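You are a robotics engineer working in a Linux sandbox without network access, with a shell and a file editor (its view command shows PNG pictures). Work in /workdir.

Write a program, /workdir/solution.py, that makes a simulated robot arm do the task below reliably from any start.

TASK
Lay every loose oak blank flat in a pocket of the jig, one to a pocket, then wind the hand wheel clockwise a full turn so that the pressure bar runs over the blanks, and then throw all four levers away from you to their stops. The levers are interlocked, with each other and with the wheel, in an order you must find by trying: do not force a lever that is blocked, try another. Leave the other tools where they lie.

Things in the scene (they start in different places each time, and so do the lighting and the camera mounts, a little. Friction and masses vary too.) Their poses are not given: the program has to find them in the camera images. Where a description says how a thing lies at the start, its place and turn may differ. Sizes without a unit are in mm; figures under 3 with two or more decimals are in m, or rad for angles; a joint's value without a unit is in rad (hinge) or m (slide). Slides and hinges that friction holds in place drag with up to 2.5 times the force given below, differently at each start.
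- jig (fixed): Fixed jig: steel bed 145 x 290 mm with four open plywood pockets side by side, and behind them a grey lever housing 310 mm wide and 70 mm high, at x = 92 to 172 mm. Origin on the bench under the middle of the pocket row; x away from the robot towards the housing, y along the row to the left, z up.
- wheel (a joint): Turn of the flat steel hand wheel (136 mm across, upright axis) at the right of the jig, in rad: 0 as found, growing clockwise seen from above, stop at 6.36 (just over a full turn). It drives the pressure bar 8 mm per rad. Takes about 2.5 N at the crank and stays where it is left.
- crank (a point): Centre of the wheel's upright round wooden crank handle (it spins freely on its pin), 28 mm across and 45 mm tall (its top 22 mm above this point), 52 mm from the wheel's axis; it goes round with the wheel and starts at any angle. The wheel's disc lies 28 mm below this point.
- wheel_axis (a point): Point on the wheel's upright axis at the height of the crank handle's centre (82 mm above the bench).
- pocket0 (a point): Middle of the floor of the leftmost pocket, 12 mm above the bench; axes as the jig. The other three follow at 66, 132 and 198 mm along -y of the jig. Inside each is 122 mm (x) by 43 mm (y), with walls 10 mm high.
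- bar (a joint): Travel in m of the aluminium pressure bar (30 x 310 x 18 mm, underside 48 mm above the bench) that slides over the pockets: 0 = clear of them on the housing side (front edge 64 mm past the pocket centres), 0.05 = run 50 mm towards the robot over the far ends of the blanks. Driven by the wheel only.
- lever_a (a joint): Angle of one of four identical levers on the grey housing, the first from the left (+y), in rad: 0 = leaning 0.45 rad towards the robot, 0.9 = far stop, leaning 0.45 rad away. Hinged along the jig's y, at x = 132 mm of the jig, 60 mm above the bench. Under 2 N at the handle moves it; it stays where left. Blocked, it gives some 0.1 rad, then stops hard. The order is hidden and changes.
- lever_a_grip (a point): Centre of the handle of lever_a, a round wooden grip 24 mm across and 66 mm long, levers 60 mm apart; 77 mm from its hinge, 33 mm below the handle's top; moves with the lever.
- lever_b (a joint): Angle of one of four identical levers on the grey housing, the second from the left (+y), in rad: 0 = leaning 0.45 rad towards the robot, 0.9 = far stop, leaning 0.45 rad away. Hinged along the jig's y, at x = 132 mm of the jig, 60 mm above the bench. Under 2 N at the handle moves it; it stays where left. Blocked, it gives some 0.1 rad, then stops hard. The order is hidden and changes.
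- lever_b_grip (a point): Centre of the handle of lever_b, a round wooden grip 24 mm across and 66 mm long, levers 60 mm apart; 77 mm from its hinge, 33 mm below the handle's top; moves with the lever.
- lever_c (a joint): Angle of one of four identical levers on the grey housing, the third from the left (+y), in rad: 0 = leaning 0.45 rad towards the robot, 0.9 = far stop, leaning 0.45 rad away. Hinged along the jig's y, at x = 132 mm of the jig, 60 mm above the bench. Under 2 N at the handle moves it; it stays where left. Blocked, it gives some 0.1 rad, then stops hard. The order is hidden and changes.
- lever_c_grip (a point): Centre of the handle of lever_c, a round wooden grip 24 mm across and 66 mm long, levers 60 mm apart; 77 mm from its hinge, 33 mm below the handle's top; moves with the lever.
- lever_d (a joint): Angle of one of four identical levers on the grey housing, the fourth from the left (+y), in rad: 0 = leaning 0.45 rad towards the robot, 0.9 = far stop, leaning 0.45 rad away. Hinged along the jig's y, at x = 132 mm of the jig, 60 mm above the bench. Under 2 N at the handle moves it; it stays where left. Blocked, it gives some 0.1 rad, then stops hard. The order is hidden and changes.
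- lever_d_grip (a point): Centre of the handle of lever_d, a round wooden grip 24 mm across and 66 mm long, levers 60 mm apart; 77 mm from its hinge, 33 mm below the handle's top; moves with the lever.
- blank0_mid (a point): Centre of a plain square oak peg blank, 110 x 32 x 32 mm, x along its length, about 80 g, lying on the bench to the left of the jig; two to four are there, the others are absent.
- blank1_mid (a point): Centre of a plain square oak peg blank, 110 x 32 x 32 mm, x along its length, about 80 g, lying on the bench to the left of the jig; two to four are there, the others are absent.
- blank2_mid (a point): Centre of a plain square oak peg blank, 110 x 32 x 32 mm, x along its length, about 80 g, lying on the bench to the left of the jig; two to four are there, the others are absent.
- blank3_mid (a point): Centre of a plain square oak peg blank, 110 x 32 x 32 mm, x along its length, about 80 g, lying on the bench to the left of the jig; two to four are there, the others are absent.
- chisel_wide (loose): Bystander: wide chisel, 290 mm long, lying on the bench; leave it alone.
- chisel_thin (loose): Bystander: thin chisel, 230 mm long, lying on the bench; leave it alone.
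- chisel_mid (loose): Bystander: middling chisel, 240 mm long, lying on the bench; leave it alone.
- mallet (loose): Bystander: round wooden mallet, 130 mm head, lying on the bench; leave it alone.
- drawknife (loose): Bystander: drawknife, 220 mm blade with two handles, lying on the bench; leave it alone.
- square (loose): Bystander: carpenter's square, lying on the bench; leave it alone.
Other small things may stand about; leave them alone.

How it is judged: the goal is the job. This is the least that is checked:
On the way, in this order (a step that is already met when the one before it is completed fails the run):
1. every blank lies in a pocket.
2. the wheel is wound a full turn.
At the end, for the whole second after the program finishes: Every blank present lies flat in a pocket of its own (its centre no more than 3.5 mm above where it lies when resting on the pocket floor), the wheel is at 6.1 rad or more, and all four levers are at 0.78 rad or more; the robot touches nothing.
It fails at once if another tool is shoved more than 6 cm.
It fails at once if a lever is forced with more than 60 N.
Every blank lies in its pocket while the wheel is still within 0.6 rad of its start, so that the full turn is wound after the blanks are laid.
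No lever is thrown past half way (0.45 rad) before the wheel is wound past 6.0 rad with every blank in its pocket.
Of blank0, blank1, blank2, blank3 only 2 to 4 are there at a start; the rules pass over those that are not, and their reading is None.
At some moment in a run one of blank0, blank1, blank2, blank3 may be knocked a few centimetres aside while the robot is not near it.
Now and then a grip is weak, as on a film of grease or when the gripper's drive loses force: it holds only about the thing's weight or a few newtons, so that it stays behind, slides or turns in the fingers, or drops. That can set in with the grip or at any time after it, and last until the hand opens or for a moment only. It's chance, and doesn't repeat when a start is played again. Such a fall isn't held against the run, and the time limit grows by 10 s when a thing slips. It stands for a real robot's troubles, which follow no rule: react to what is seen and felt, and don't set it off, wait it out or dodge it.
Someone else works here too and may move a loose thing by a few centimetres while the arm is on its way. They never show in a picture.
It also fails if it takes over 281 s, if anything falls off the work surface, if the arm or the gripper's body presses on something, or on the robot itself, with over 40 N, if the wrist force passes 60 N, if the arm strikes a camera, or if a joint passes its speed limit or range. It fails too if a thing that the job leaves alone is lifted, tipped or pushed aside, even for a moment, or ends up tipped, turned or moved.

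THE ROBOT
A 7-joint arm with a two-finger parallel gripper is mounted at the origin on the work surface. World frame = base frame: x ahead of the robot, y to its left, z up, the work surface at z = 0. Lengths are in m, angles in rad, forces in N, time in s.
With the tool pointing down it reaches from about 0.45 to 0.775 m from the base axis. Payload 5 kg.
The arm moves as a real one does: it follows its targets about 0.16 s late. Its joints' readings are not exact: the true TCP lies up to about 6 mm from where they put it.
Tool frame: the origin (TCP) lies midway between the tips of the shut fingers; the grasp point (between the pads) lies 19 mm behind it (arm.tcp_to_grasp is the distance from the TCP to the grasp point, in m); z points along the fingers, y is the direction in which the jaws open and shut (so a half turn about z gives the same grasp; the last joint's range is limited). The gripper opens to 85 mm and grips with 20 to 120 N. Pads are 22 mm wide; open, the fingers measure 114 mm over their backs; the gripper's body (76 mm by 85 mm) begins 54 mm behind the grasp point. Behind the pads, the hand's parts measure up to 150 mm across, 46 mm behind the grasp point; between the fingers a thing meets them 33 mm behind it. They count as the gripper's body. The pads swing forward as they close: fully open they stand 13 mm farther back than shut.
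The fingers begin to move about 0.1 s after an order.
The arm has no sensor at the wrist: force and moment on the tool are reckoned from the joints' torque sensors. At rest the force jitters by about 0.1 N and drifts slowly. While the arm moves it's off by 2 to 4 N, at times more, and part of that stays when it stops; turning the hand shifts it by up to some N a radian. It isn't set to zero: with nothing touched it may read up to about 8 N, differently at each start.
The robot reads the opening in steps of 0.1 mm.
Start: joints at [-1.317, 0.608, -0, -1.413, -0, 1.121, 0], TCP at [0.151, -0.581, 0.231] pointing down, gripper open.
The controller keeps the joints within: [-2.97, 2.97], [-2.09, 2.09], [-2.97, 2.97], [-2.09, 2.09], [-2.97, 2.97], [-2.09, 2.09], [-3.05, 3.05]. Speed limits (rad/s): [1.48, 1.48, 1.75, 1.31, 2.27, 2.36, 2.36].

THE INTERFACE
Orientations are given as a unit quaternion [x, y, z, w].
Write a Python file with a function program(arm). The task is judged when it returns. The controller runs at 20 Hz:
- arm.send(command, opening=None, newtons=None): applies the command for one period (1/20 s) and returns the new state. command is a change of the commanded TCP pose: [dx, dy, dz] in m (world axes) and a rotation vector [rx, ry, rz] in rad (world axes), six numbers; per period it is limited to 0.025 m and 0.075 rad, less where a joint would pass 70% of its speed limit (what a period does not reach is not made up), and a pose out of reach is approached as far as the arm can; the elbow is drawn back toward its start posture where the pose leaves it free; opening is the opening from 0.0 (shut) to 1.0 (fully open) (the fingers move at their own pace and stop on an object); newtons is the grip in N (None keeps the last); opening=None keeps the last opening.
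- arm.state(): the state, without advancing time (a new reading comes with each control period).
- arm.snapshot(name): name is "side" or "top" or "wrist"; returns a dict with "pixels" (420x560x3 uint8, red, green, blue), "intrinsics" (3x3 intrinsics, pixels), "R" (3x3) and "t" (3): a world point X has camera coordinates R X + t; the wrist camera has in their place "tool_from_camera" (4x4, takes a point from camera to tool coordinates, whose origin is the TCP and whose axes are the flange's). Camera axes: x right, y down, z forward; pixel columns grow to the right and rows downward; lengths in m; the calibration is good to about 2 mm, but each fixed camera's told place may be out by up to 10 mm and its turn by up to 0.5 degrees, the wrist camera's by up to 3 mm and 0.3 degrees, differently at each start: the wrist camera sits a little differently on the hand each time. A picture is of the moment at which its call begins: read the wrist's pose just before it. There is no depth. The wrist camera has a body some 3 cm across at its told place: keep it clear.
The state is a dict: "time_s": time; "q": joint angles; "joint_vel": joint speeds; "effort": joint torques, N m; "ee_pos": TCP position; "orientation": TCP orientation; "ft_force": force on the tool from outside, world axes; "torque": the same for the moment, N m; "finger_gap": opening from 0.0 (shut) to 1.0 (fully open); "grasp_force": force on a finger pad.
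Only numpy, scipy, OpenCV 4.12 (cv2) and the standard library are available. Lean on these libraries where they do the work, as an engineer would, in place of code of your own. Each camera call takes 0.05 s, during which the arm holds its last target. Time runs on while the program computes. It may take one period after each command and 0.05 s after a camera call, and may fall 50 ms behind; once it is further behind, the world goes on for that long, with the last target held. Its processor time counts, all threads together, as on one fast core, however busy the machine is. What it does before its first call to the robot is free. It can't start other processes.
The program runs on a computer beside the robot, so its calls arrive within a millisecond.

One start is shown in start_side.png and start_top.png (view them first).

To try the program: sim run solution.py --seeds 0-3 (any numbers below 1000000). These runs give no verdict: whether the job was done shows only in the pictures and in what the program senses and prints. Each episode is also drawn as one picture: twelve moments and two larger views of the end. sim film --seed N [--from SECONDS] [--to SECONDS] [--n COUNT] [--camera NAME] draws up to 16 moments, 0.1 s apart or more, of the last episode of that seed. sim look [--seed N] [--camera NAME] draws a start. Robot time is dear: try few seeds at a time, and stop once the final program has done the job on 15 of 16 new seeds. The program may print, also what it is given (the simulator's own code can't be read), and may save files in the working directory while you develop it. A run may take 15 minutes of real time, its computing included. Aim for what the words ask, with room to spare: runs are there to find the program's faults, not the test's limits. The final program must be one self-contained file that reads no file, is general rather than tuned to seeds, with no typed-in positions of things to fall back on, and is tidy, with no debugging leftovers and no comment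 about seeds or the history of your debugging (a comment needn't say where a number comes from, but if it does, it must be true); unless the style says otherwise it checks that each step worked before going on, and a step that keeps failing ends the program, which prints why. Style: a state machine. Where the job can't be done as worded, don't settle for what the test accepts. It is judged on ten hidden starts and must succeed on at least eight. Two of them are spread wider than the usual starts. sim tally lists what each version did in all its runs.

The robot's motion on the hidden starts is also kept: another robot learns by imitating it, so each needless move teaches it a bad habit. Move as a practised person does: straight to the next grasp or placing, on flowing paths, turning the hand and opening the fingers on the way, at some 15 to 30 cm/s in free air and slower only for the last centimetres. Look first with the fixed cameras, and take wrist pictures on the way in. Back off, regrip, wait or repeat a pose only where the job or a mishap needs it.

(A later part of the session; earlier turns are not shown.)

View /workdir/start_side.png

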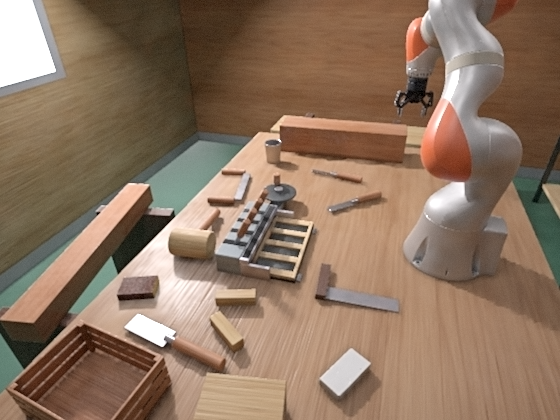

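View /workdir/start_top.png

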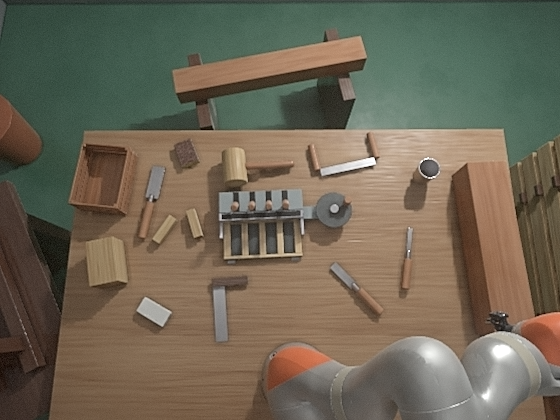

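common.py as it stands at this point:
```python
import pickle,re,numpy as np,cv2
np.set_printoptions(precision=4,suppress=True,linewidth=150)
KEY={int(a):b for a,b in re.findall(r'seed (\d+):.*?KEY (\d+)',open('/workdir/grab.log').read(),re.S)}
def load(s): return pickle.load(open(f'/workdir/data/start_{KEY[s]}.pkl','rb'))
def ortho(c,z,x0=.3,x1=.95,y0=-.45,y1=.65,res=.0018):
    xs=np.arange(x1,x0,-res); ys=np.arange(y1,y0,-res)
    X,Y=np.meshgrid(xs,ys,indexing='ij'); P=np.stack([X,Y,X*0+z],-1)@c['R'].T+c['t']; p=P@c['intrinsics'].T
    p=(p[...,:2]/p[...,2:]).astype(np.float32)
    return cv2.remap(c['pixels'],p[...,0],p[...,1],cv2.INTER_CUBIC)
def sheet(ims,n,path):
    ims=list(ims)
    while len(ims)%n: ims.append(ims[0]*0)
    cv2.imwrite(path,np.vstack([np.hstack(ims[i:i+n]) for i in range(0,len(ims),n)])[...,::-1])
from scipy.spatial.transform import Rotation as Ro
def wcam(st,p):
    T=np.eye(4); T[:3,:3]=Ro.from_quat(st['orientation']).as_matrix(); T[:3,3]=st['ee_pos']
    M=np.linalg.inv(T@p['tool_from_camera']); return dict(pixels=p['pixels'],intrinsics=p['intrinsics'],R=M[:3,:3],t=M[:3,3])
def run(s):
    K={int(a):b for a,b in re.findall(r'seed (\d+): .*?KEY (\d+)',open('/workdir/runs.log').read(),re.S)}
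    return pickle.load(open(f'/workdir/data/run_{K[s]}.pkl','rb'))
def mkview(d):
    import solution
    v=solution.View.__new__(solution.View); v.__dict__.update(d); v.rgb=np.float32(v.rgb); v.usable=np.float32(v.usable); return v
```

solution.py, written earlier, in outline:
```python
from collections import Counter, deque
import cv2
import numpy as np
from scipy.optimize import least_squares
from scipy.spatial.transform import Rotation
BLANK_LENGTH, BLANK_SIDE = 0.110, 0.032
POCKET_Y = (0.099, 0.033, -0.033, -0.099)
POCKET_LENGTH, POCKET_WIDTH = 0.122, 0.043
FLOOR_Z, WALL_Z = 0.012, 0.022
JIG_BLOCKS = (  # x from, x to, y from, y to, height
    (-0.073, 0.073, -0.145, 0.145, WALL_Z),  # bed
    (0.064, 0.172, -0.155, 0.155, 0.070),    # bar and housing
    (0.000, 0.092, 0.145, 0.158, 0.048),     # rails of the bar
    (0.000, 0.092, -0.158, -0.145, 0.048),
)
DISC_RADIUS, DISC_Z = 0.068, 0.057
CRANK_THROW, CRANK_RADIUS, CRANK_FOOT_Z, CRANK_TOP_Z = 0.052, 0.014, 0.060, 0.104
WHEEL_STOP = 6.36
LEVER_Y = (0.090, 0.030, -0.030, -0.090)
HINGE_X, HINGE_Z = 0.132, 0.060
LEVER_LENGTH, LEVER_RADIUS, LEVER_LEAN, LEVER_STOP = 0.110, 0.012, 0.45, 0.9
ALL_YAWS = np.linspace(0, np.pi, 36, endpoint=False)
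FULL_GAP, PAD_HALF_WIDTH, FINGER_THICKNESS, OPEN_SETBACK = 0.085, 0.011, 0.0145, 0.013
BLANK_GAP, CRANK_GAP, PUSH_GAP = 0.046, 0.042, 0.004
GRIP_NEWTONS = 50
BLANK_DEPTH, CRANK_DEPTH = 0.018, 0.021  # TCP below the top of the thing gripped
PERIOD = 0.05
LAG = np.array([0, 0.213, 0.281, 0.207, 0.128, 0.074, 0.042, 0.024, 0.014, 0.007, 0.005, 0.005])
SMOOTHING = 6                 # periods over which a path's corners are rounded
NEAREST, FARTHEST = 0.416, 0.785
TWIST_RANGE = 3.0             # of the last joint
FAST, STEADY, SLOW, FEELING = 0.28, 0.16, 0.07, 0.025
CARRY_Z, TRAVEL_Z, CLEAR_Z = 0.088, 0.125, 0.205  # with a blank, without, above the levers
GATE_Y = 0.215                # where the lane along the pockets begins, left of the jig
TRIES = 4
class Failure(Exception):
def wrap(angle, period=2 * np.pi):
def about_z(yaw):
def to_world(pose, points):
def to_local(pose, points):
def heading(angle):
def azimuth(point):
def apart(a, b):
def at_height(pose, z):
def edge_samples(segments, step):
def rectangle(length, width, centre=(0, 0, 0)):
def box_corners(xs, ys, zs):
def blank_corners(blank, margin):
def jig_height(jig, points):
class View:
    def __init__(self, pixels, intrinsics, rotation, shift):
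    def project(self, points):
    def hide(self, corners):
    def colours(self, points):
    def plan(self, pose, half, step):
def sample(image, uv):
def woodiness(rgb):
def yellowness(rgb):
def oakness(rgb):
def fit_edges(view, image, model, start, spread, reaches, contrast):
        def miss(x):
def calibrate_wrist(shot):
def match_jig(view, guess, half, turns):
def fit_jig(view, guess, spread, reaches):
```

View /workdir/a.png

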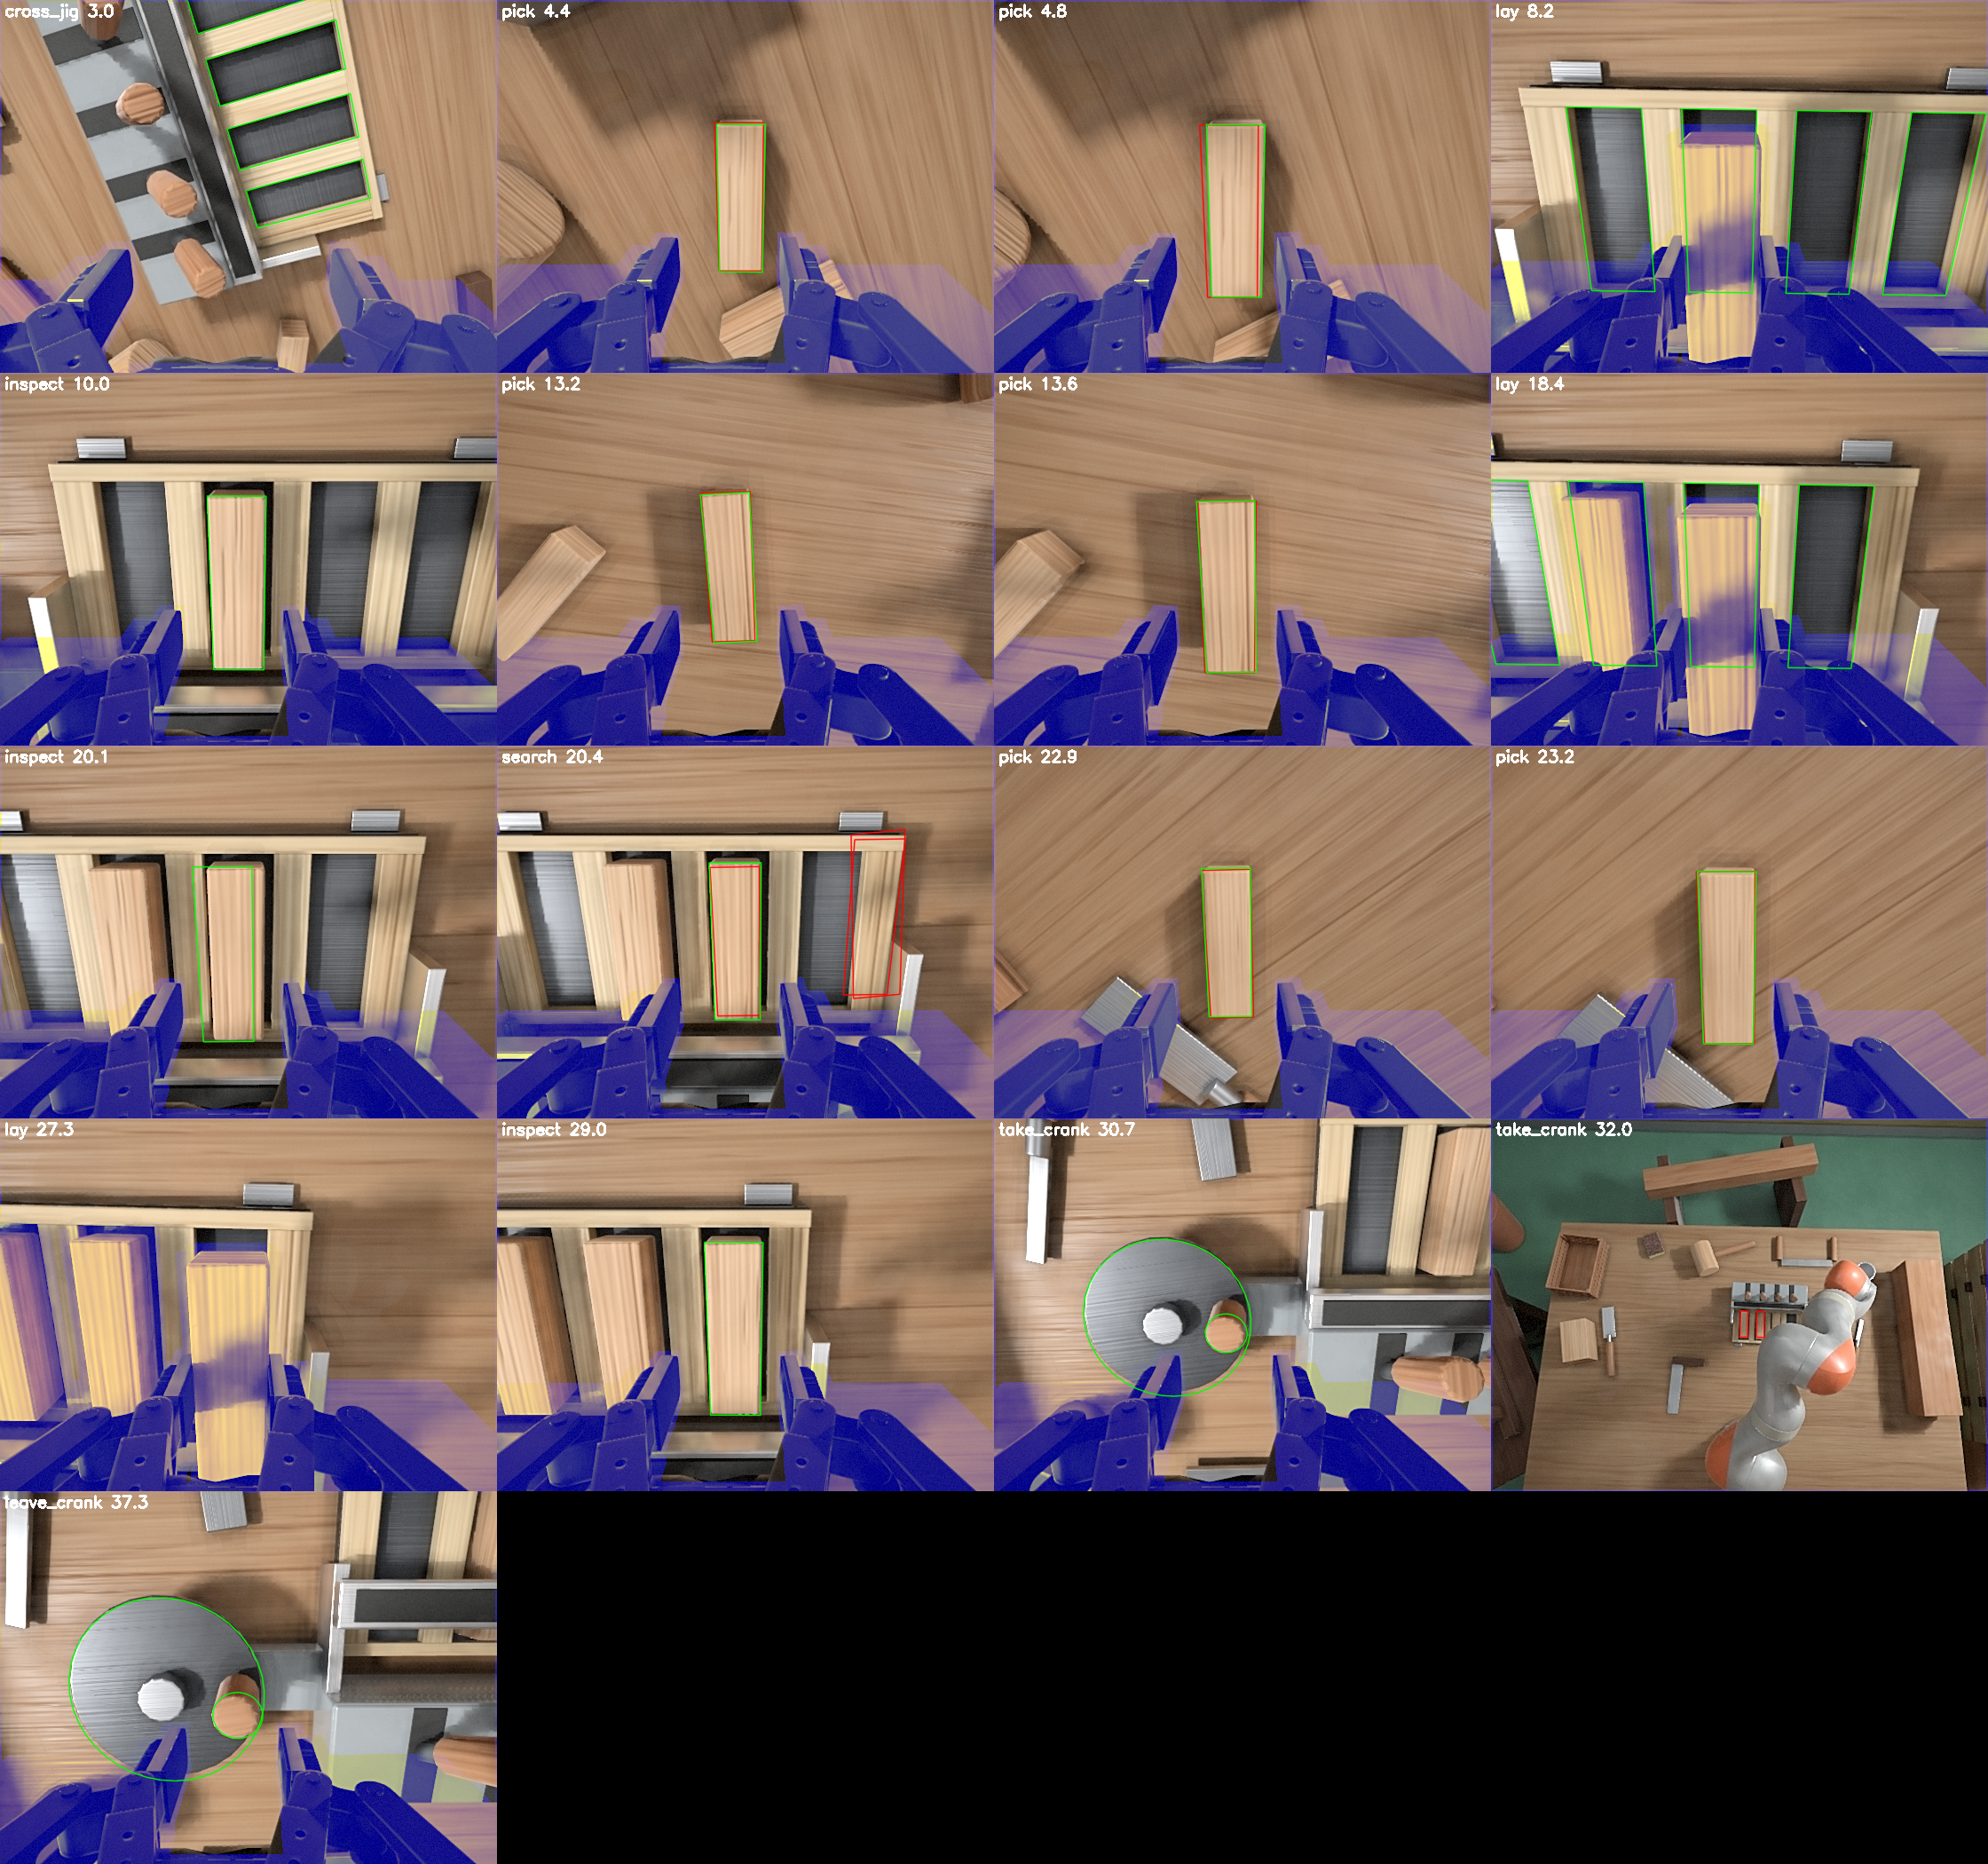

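View /workdir/pics/film_51_0.png

```bash
cd /workdir; cat > tr.py <<'E'
from common import *; from solution import *; import sys
np.set_printoptions(precision=1)
r=run(int(sys.argv[1])); a,b=map(float,sys.argv[2:4]); k=int(sys.argv[4]) if len(sys.argv)>4 else 1
for n,c,o,s in r['log'][::k]:
    if a<=s['time_s']<=b: print(n,'%.2f'%s['time_s'],to_local(r['jig'],s['ee_pos'])*1000,'F',s['ft_force'],'gap %.1f %.0f'%(s['finger_gap']*85,s['grasp_force']))
E
cat > plot.py <<'E'
from common import *; import sys
rows=[]
for sd in sys.argv[1:]:
    r=run(int(sd)); L=r['log']; t=np.array([l[3]['time_s'] for l in L]); p=np.array([l[3]['ee_pos'] for l in L]); F=np.array([l[3]['ft_force'] for l in L])
    im=np.full((460,2000,3),255,np.uint8); X=t/t[-1]*1990
    ln=lambda y,c:cv2.polylines(im,[np.int32(np.c_[X,y])],False,c,1,16)
    for y in(200,150,100,50,340,300,380): ln(X*0+y,(220,)*3)
    ln(200-500*np.r_[0,np.linalg.norm(np.diff(p,axis=0),axis=1)/np.diff(t)],(0,0,0)); ln(200-500*p[:,2],(0,150,255))
    for k,c in enumerate(((255,0,0),(0,160,0),(0,0,255))): ln(340-4*F[:,k],c)
    for i in range(1,len(L)):
        if L[i][0]!=L[i-1][0]: cv2.putText(im,f'{L[i][0][:5]}{t[i]:.0f}',(int(X[i]),12+i%3*10),0,.4,(0,0,0))
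        if t[i]-t[i-1]>.11: cv2.putText(im,f'{t[i]-t[i-1]:.2f}',(int(X[i]),215),0,.4,(255,0,0))
    rows.append(im)
sheet(rows,1,'b.png')
E
python3 tr.py 0 5.2 6.3 2; python3 tr.py 0 8.7 9.5 2; python3 tr.py 0 31.8 35.6 3;python3 tr.py 0 35.6 36.9 2; python3 tr.py 0 38.6 39.5; python3 tr.py 0 44.6 45.4; python3 plot.py 0; sim film --seed 0 --from 51.0 --to 52.4 --n 6 --camera wrist
```

View /workdir/b.png

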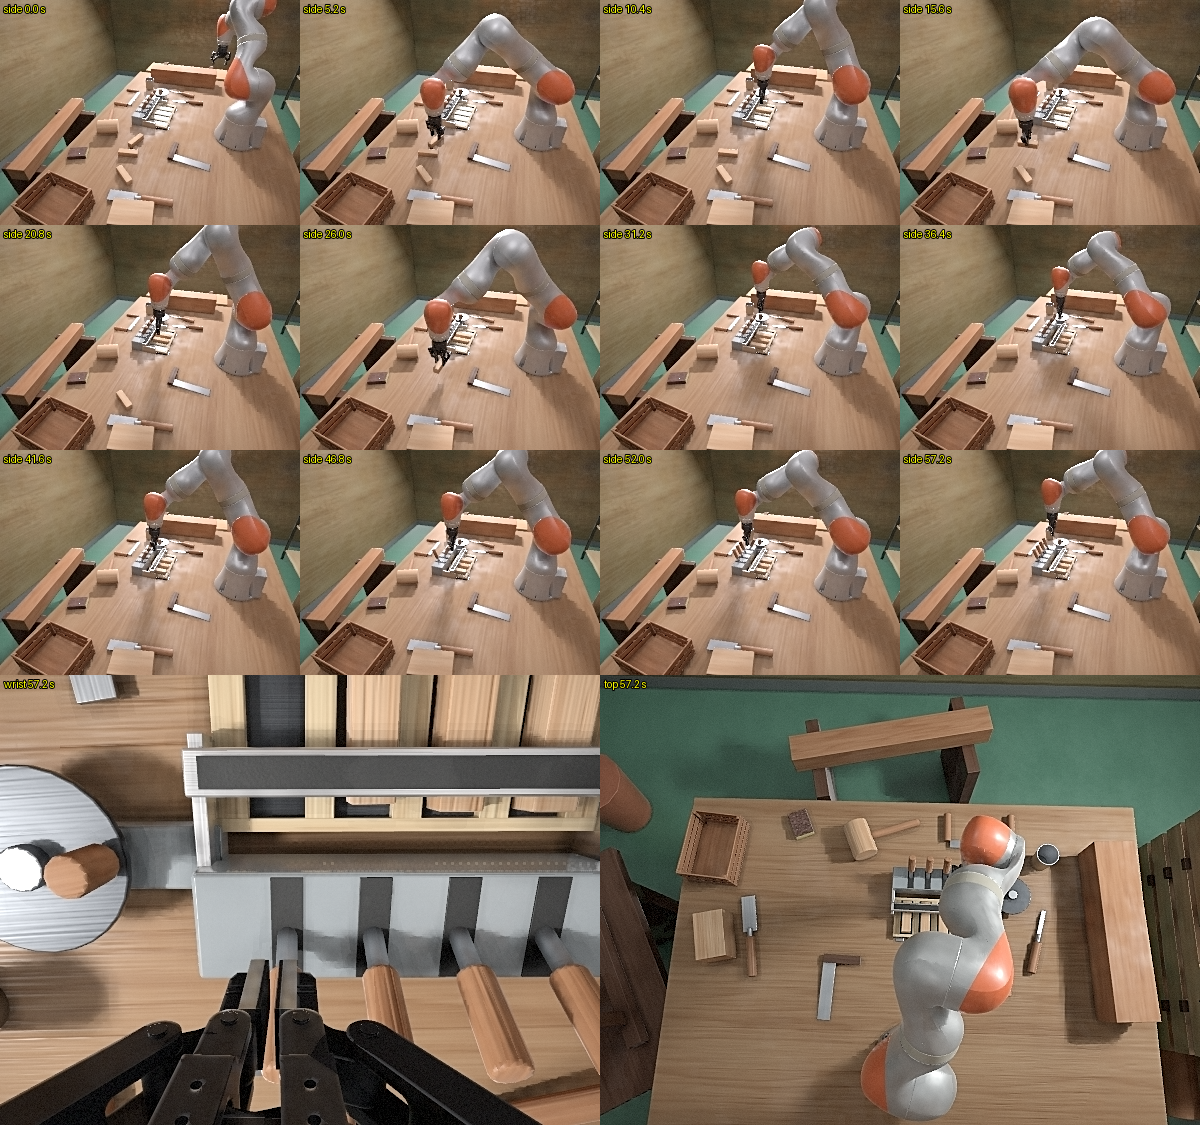

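```text
pick 5.20 [ 73.6 312.2  37. ] F [ 2.7 -0.1 -1.1] gap 46.0 0
pick 5.30 [ 73.6 312.2  30. ] F [ 4.4  1.1 -2.4] gap 46.0 0
pick 5.40 [ 73.6 312.2  23.5] F [ 3.9  1.  -2.4] gap 46.0 0
pick 5.50 [ 73.6 312.1  18.3] F [ 3.9  0.4 -2.7] gap 46.0 0
pick 5.60 [ 73.5 312.1  15.2] F [ 3.5  0.8 -2.3] gap 46.0 0
pick 5.70 [ 73.6 312.1  13.9] F [ 3.7  0.1 -2.6] gap 46.0 0
pick 5.80 [ 73.6 312.1  13.5] F [ 3.8  0.5 -2.3] gap 46.0 0
pick 5.90 [ 73.6 312.1  13.4] F [ 3.9  0.5 -2.3] gap 32.7 0
pick 6.00 [ 73.8 312.2  13.6] F [ 4.1 -0.1  4.4] gap 30.7 51
lay 6.10 [ 73.7 312.1  13.8] F [ 3.9  0.6 -4.9] gap 30.7 50
lay 6.20 [ 73.5 312.1  16.5] F [ 5.   0.3 -6.5] gap 30.7 50
lay 6.30 [ 73.5 312.1  23.7] F [ 3.8  1.5 -7.4] gap 30.7 50
lay 8.75 [ -0.8 -32.   40.6] F [ 5.2 -4.2 -3. ] gap 30.7 50
lay 8.85 [ -0.8 -32.   34.9] F [ 4.6 -4.2 -2.7] gap 30.7 50
lay 8.95 [ -0.9 -32.   30.5] F [ 3.7 -5.3 -2.8] gap 30.7 50
lay 9.05 [ -0.9 -32.   28. ] F [ 3.4 -5.9 -3.2] gap 30.7 50
lay 9.15 [ -0.9 -32.   27.1] F [ 3.6 -5.6 -2.7] gap 30.7 50
lay 9.25 [ -0.8 -32.   26.8] F [ 3.5 -5.8 -1.3] gap 36.6 0
inspect 9.35 [ -0.8 -32.   26.7] F [ 3.8 -5.7 -1.6] gap 46.0 0
inspect 9.45 [ -0.9 -31.9  28. ] F [ 3.3 -5.7 -3.5] gap 46.0 0
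take_crank 31.80 [  79.8 -216.4   86.2] F [ 4.7 -5.1 -1.4] gap 42.0 0
take_crank 31.95 [  79.8 -216.4   83.6] F [ 5.6 -5.  -1.5] gap 42.0 0
take_crank 32.15 [  79.8 -216.4   83.1] F [ 5.4 -4.7 -1. ] gap 28.8 0
take_crank 32.30 [  79.9 -216.8   83.3] F [ 3.9 -7.2  5.9] gap 26.2 50
wind 32.45 [  80.6 -216.6   83.3] F [ 2.1 -8.6  4.6] gap 26.2 50
wind 32.60 [  85.9 -216.    83.3] F [ -0.4 -13.5   2.7] gap 26.2 50
wind 32.75 [  96.8 -216.8   83.3] F [ -3.1 -14.8   3.7] gap 26.2 50
wind 32.90 [ 109.3 -220.7   83.2] F [ -8.5 -17.    3.5] gap 26.2 50
wind 33.05 [ 120.7 -227.8   83.1] F [-10.8 -14.1   5.6] gap 26.2 50
wind 33.20 [ 129.8 -237.6   83.1] F [-11.   -9.7   6.7] gap 26.2 51
wind 33.35 [ 135.9 -249.2   83.1] F [-6.6 -3.6  5.2] gap 26.2 51
wind 33.50 [ 138.9 -261.8   83.1] F [-1.5  1.   2.2] gap 26.2 50
wind 33.65 [ 138.5 -274.8   83.1] F [ 8.1  0.4 -2.1] gap 26.2 50
wind 33.80 [ 135.  -287.3   83.1] F [16.4 -3.8 -5.7] gap 26.2 50
wind 33.95 [ 128.3 -298.7   83.2] F [ 21.1 -12.1 -11. ] gap 26.2 50
wind 34.10 [ 118.7 -308.2   83.2] F [ 21.8 -18.3 -13.2] gap 26.1 50
wind 34.25 [ 106.9 -315.2   83.2] F [ 18.  -23.7 -12.8] gap 26.1 50
wind 34.40 [  93.6 -318.8   83.2] F [ 12.9 -24.8 -11.3] gap 26.1 50
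wind 34.55 [  79.6 -318.7   83.2] F [  6.2 -23.7  -5.7] gap 26.1 50
wind 34.70 [  66.  -314.8   83.2] F [  2.  -20.8  -2.8] gap 26.1 51
wind 34.85 [  53.9 -307.2   83.2] F [ -0.9 -19.7  -0.8] gap 26.1 51
wind 35.00 [  44.2 -296.4   83.2] F [ -3.4 -15.4   1.8] gap 26.1 52
wind 35.15 [  37.7 -283.1   83.2] F [ -4.4 -13.4   3.8] gap 26.1 52
wind 35.30 [  35.2 -268.3   83.3] F [ -3.7 -10.2   6.3] gap 26.1 52
wind 35.45 [  36.9 -253.4   83.3] F [ 1.7 -9.3  3. ] gap 26.1 52
wind 35.60 [  42.9 -239.6   83.4] F [  7.4 -13.7  -1.1] gap 26.1 51
wind 35.65 [  45.6 -235.5   83.4] F [ 10.2 -15.2  -3.7] gap 26.1 51
wind 35.75 [  52.2 -228.3   83.4] F [ 10.4 -20.5  -5.6] gap 26.1 51
wind 35.85 [  59.4 -222.8   83.4] F [  8.9 -25.1  -7.5] gap 26.1 50
wind 35.95 [  66.2 -219.3   83.4] F [  9.7 -28.3  -7.3] gap 26.1 50
wind 36.05 [  71.8 -217.3   83.4] F [  7.7 -29.4  -5.3] gap 26.1 51
wind 36.15 [  75.9 -216.3   83.4] F [  5.5 -26.5  -4. ] gap 26.1 51
wind 36.25 [  79.2 -215.9   83.3] F [  3.9 -22.4  -2.5] gap 26.1 51
wind 36.35 [  82.  -215.7   83.3] F [  0.9 -18.2  -1.2] gap 26.1 51
wind 36.45 [  84.5 -215.7   83.2] F [-10.9 -15.    5.1] gap 26.1 52
leave_crank 36.55 [  84.6 -216.    83.2] F [-15.1  -9.8  11. ] gap 26.1 52
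leave_crank 36.65 [  84.8 -215.6   83.2] F [ 2.1 -4.  -3.7] gap 39.3 0
leave_crank 36.75 [  84.3 -215.6   83.6] F [ 2.5 -4.5 -4.8] gap 42.0 0
leave_crank 36.85 [  84.1 -215.6   86.4] F [ 4.4 -4.2 -4.4] gap 42.0 0
try_lever 38.60 [ 52.7 -91.6 138.7] F [ 2.8 -5.3 -4.2] gap 4.0 0
try_lever 38.65 [ 55.4 -90.9 138.4] F [ 2.9 -3.9 -4.4] gap 4.0 0
try_lever 38.70 [ 57.9 -90.5 138.2] F [ 3.9 -4.3 -3.8] gap 4.0 0
try_lever 38.75 [ 60.  -90.3 138.1] F [ 4.4 -4.7 -3.7] gap 4.0 0
try_lever 38.80 [ 61.9 -90.2 138.1] F [ 3.7 -5.2 -4.2] gap 4.0 0
try_lever 38.85 [ 63.4 -90.1 138. ] F [ 1.  -5.4 -3.2] gap 4.0 1
try_lever 38.90 [ 64.7 -90.1 138. ] F [ 0.4 -4.8 -0.4] gap 4.0 2
try_lever 38.95 [ 66. -90. 138.] F [ 0.5 -3.4 -0.2] gap 4.0 2
try_lever 39.00 [ 67.3 -90.  138. ] F [-0.4 -3.3  0.3] gap 4.0 2
try_lever 39.05 [ 68.6 -90.  138. ] F [-0.6 -3.4  0.3] gap 4.0 2
try_lever 39.10 [ 69.8 -90.  138. ] F [-4.  -1.6  3.5] gap 4.0 3
try_lever 39.15 [ 70.9 -90.  138. ] F [-6.9 -1.6  6.2] gap 4.0 5
try_lever 39.20 [ 72.  -90.  138.1] F [-10.5  -1.8   9. ] gap 4.0 7
try_lever 39.25 [ 72.9 -90.  138.1] F [-11.7  -2.4  12. ] gap 4.0 8
try_lever 39.30 [ 72.1 -90.  138.1] F [-4.4 -3.8  4.9] gap 4.0 4
try_lever 39.35 [ 69.9 -90.  138. ] F [ 3.4 -2.6 -4.2] gap 4.0 1
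try_lever 39.40 [ 66.9 -90.  138. ] F [ 7.2 -4.4 -2.9] gap 4.0 0
try_lever 39.45 [ 63.3 -89.7 138. ] F [ 6.5 -6.2 -2.7] gap 4.0 0
try_lever 39.50 [ 59.4 -88.7 138. ] F [ 5.8 -5.4 -3.6] gap 4.0 0
try_lever 44.60 [126.6  90.  138.1] F [-1.  -5.2  2.8] gap 4.0 3
try_lever 44.65 [131.6  90.  138.1] F [-1.  -4.8 -1.4] gap 4.0 2
try_lever 44.70 [135.6  90.  137.9] F [-1.  -3.6 -4.3] gap 4.0 2
try_lever 44.75 [138.5  90.  137.8] F [-1.6 -4.4 -6.6] gap 4.0 2
try_lever 44.80 [140.9  90.  137.8] F [-0.4 -4.9 -5. ] gap 4.0 1
try_lever 44.85 [142.9  90.  137.8] F [ 0.9 -5.  -4.4] gap 4.0 1
try_lever 44.90 [144.6  90.  137.9] F [ 1.4 -4.7 -4.3] gap 4.0 1
try_lever 44.95 [146.1  90.  137.9] F [ 1.7 -4.5 -5.6] gap 4.0 1
try_lever 45.00 [147.5  90.  137.9] F [ 1.1 -5.2 -4.9] gap 4.0 1
try_lever 45.05 [148.7  90.  137.9] F [ 1.4 -5.6 -4.9] gap 4.0 1
try_lever 45.10 [149.7  90.  137.8] F [-6.  -5.7 -6.2] gap 4.0 4
try_lever 45.15 [150.1  90.  137.6] F [-12.2  -6.   -3.8] gap 4.0 7
try_lever 45.20 [150.3  90.1 137.5] F [-15.1  -5.8  -1.3] gap 4.0 9
try_lever 45.25 [149.6  90.1 137.4] F [-5.1 -5.5 -1.7] gap 4.0 5
try_lever 45.30 [148.3  90.  137.6] F [ 5.5 -5.  -3.9] gap 4.0 0
try_lever 45.35 [145.6  90.  137.7] F [ 6.1 -5.1 -4. ] gap 4.0 0
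try_lever 45.40 [141.3  90.  137.7] F [ 6.6 -5.7 -2.5] gap 4.0 0
picture: /workdir/pics/part_0_0.png
```

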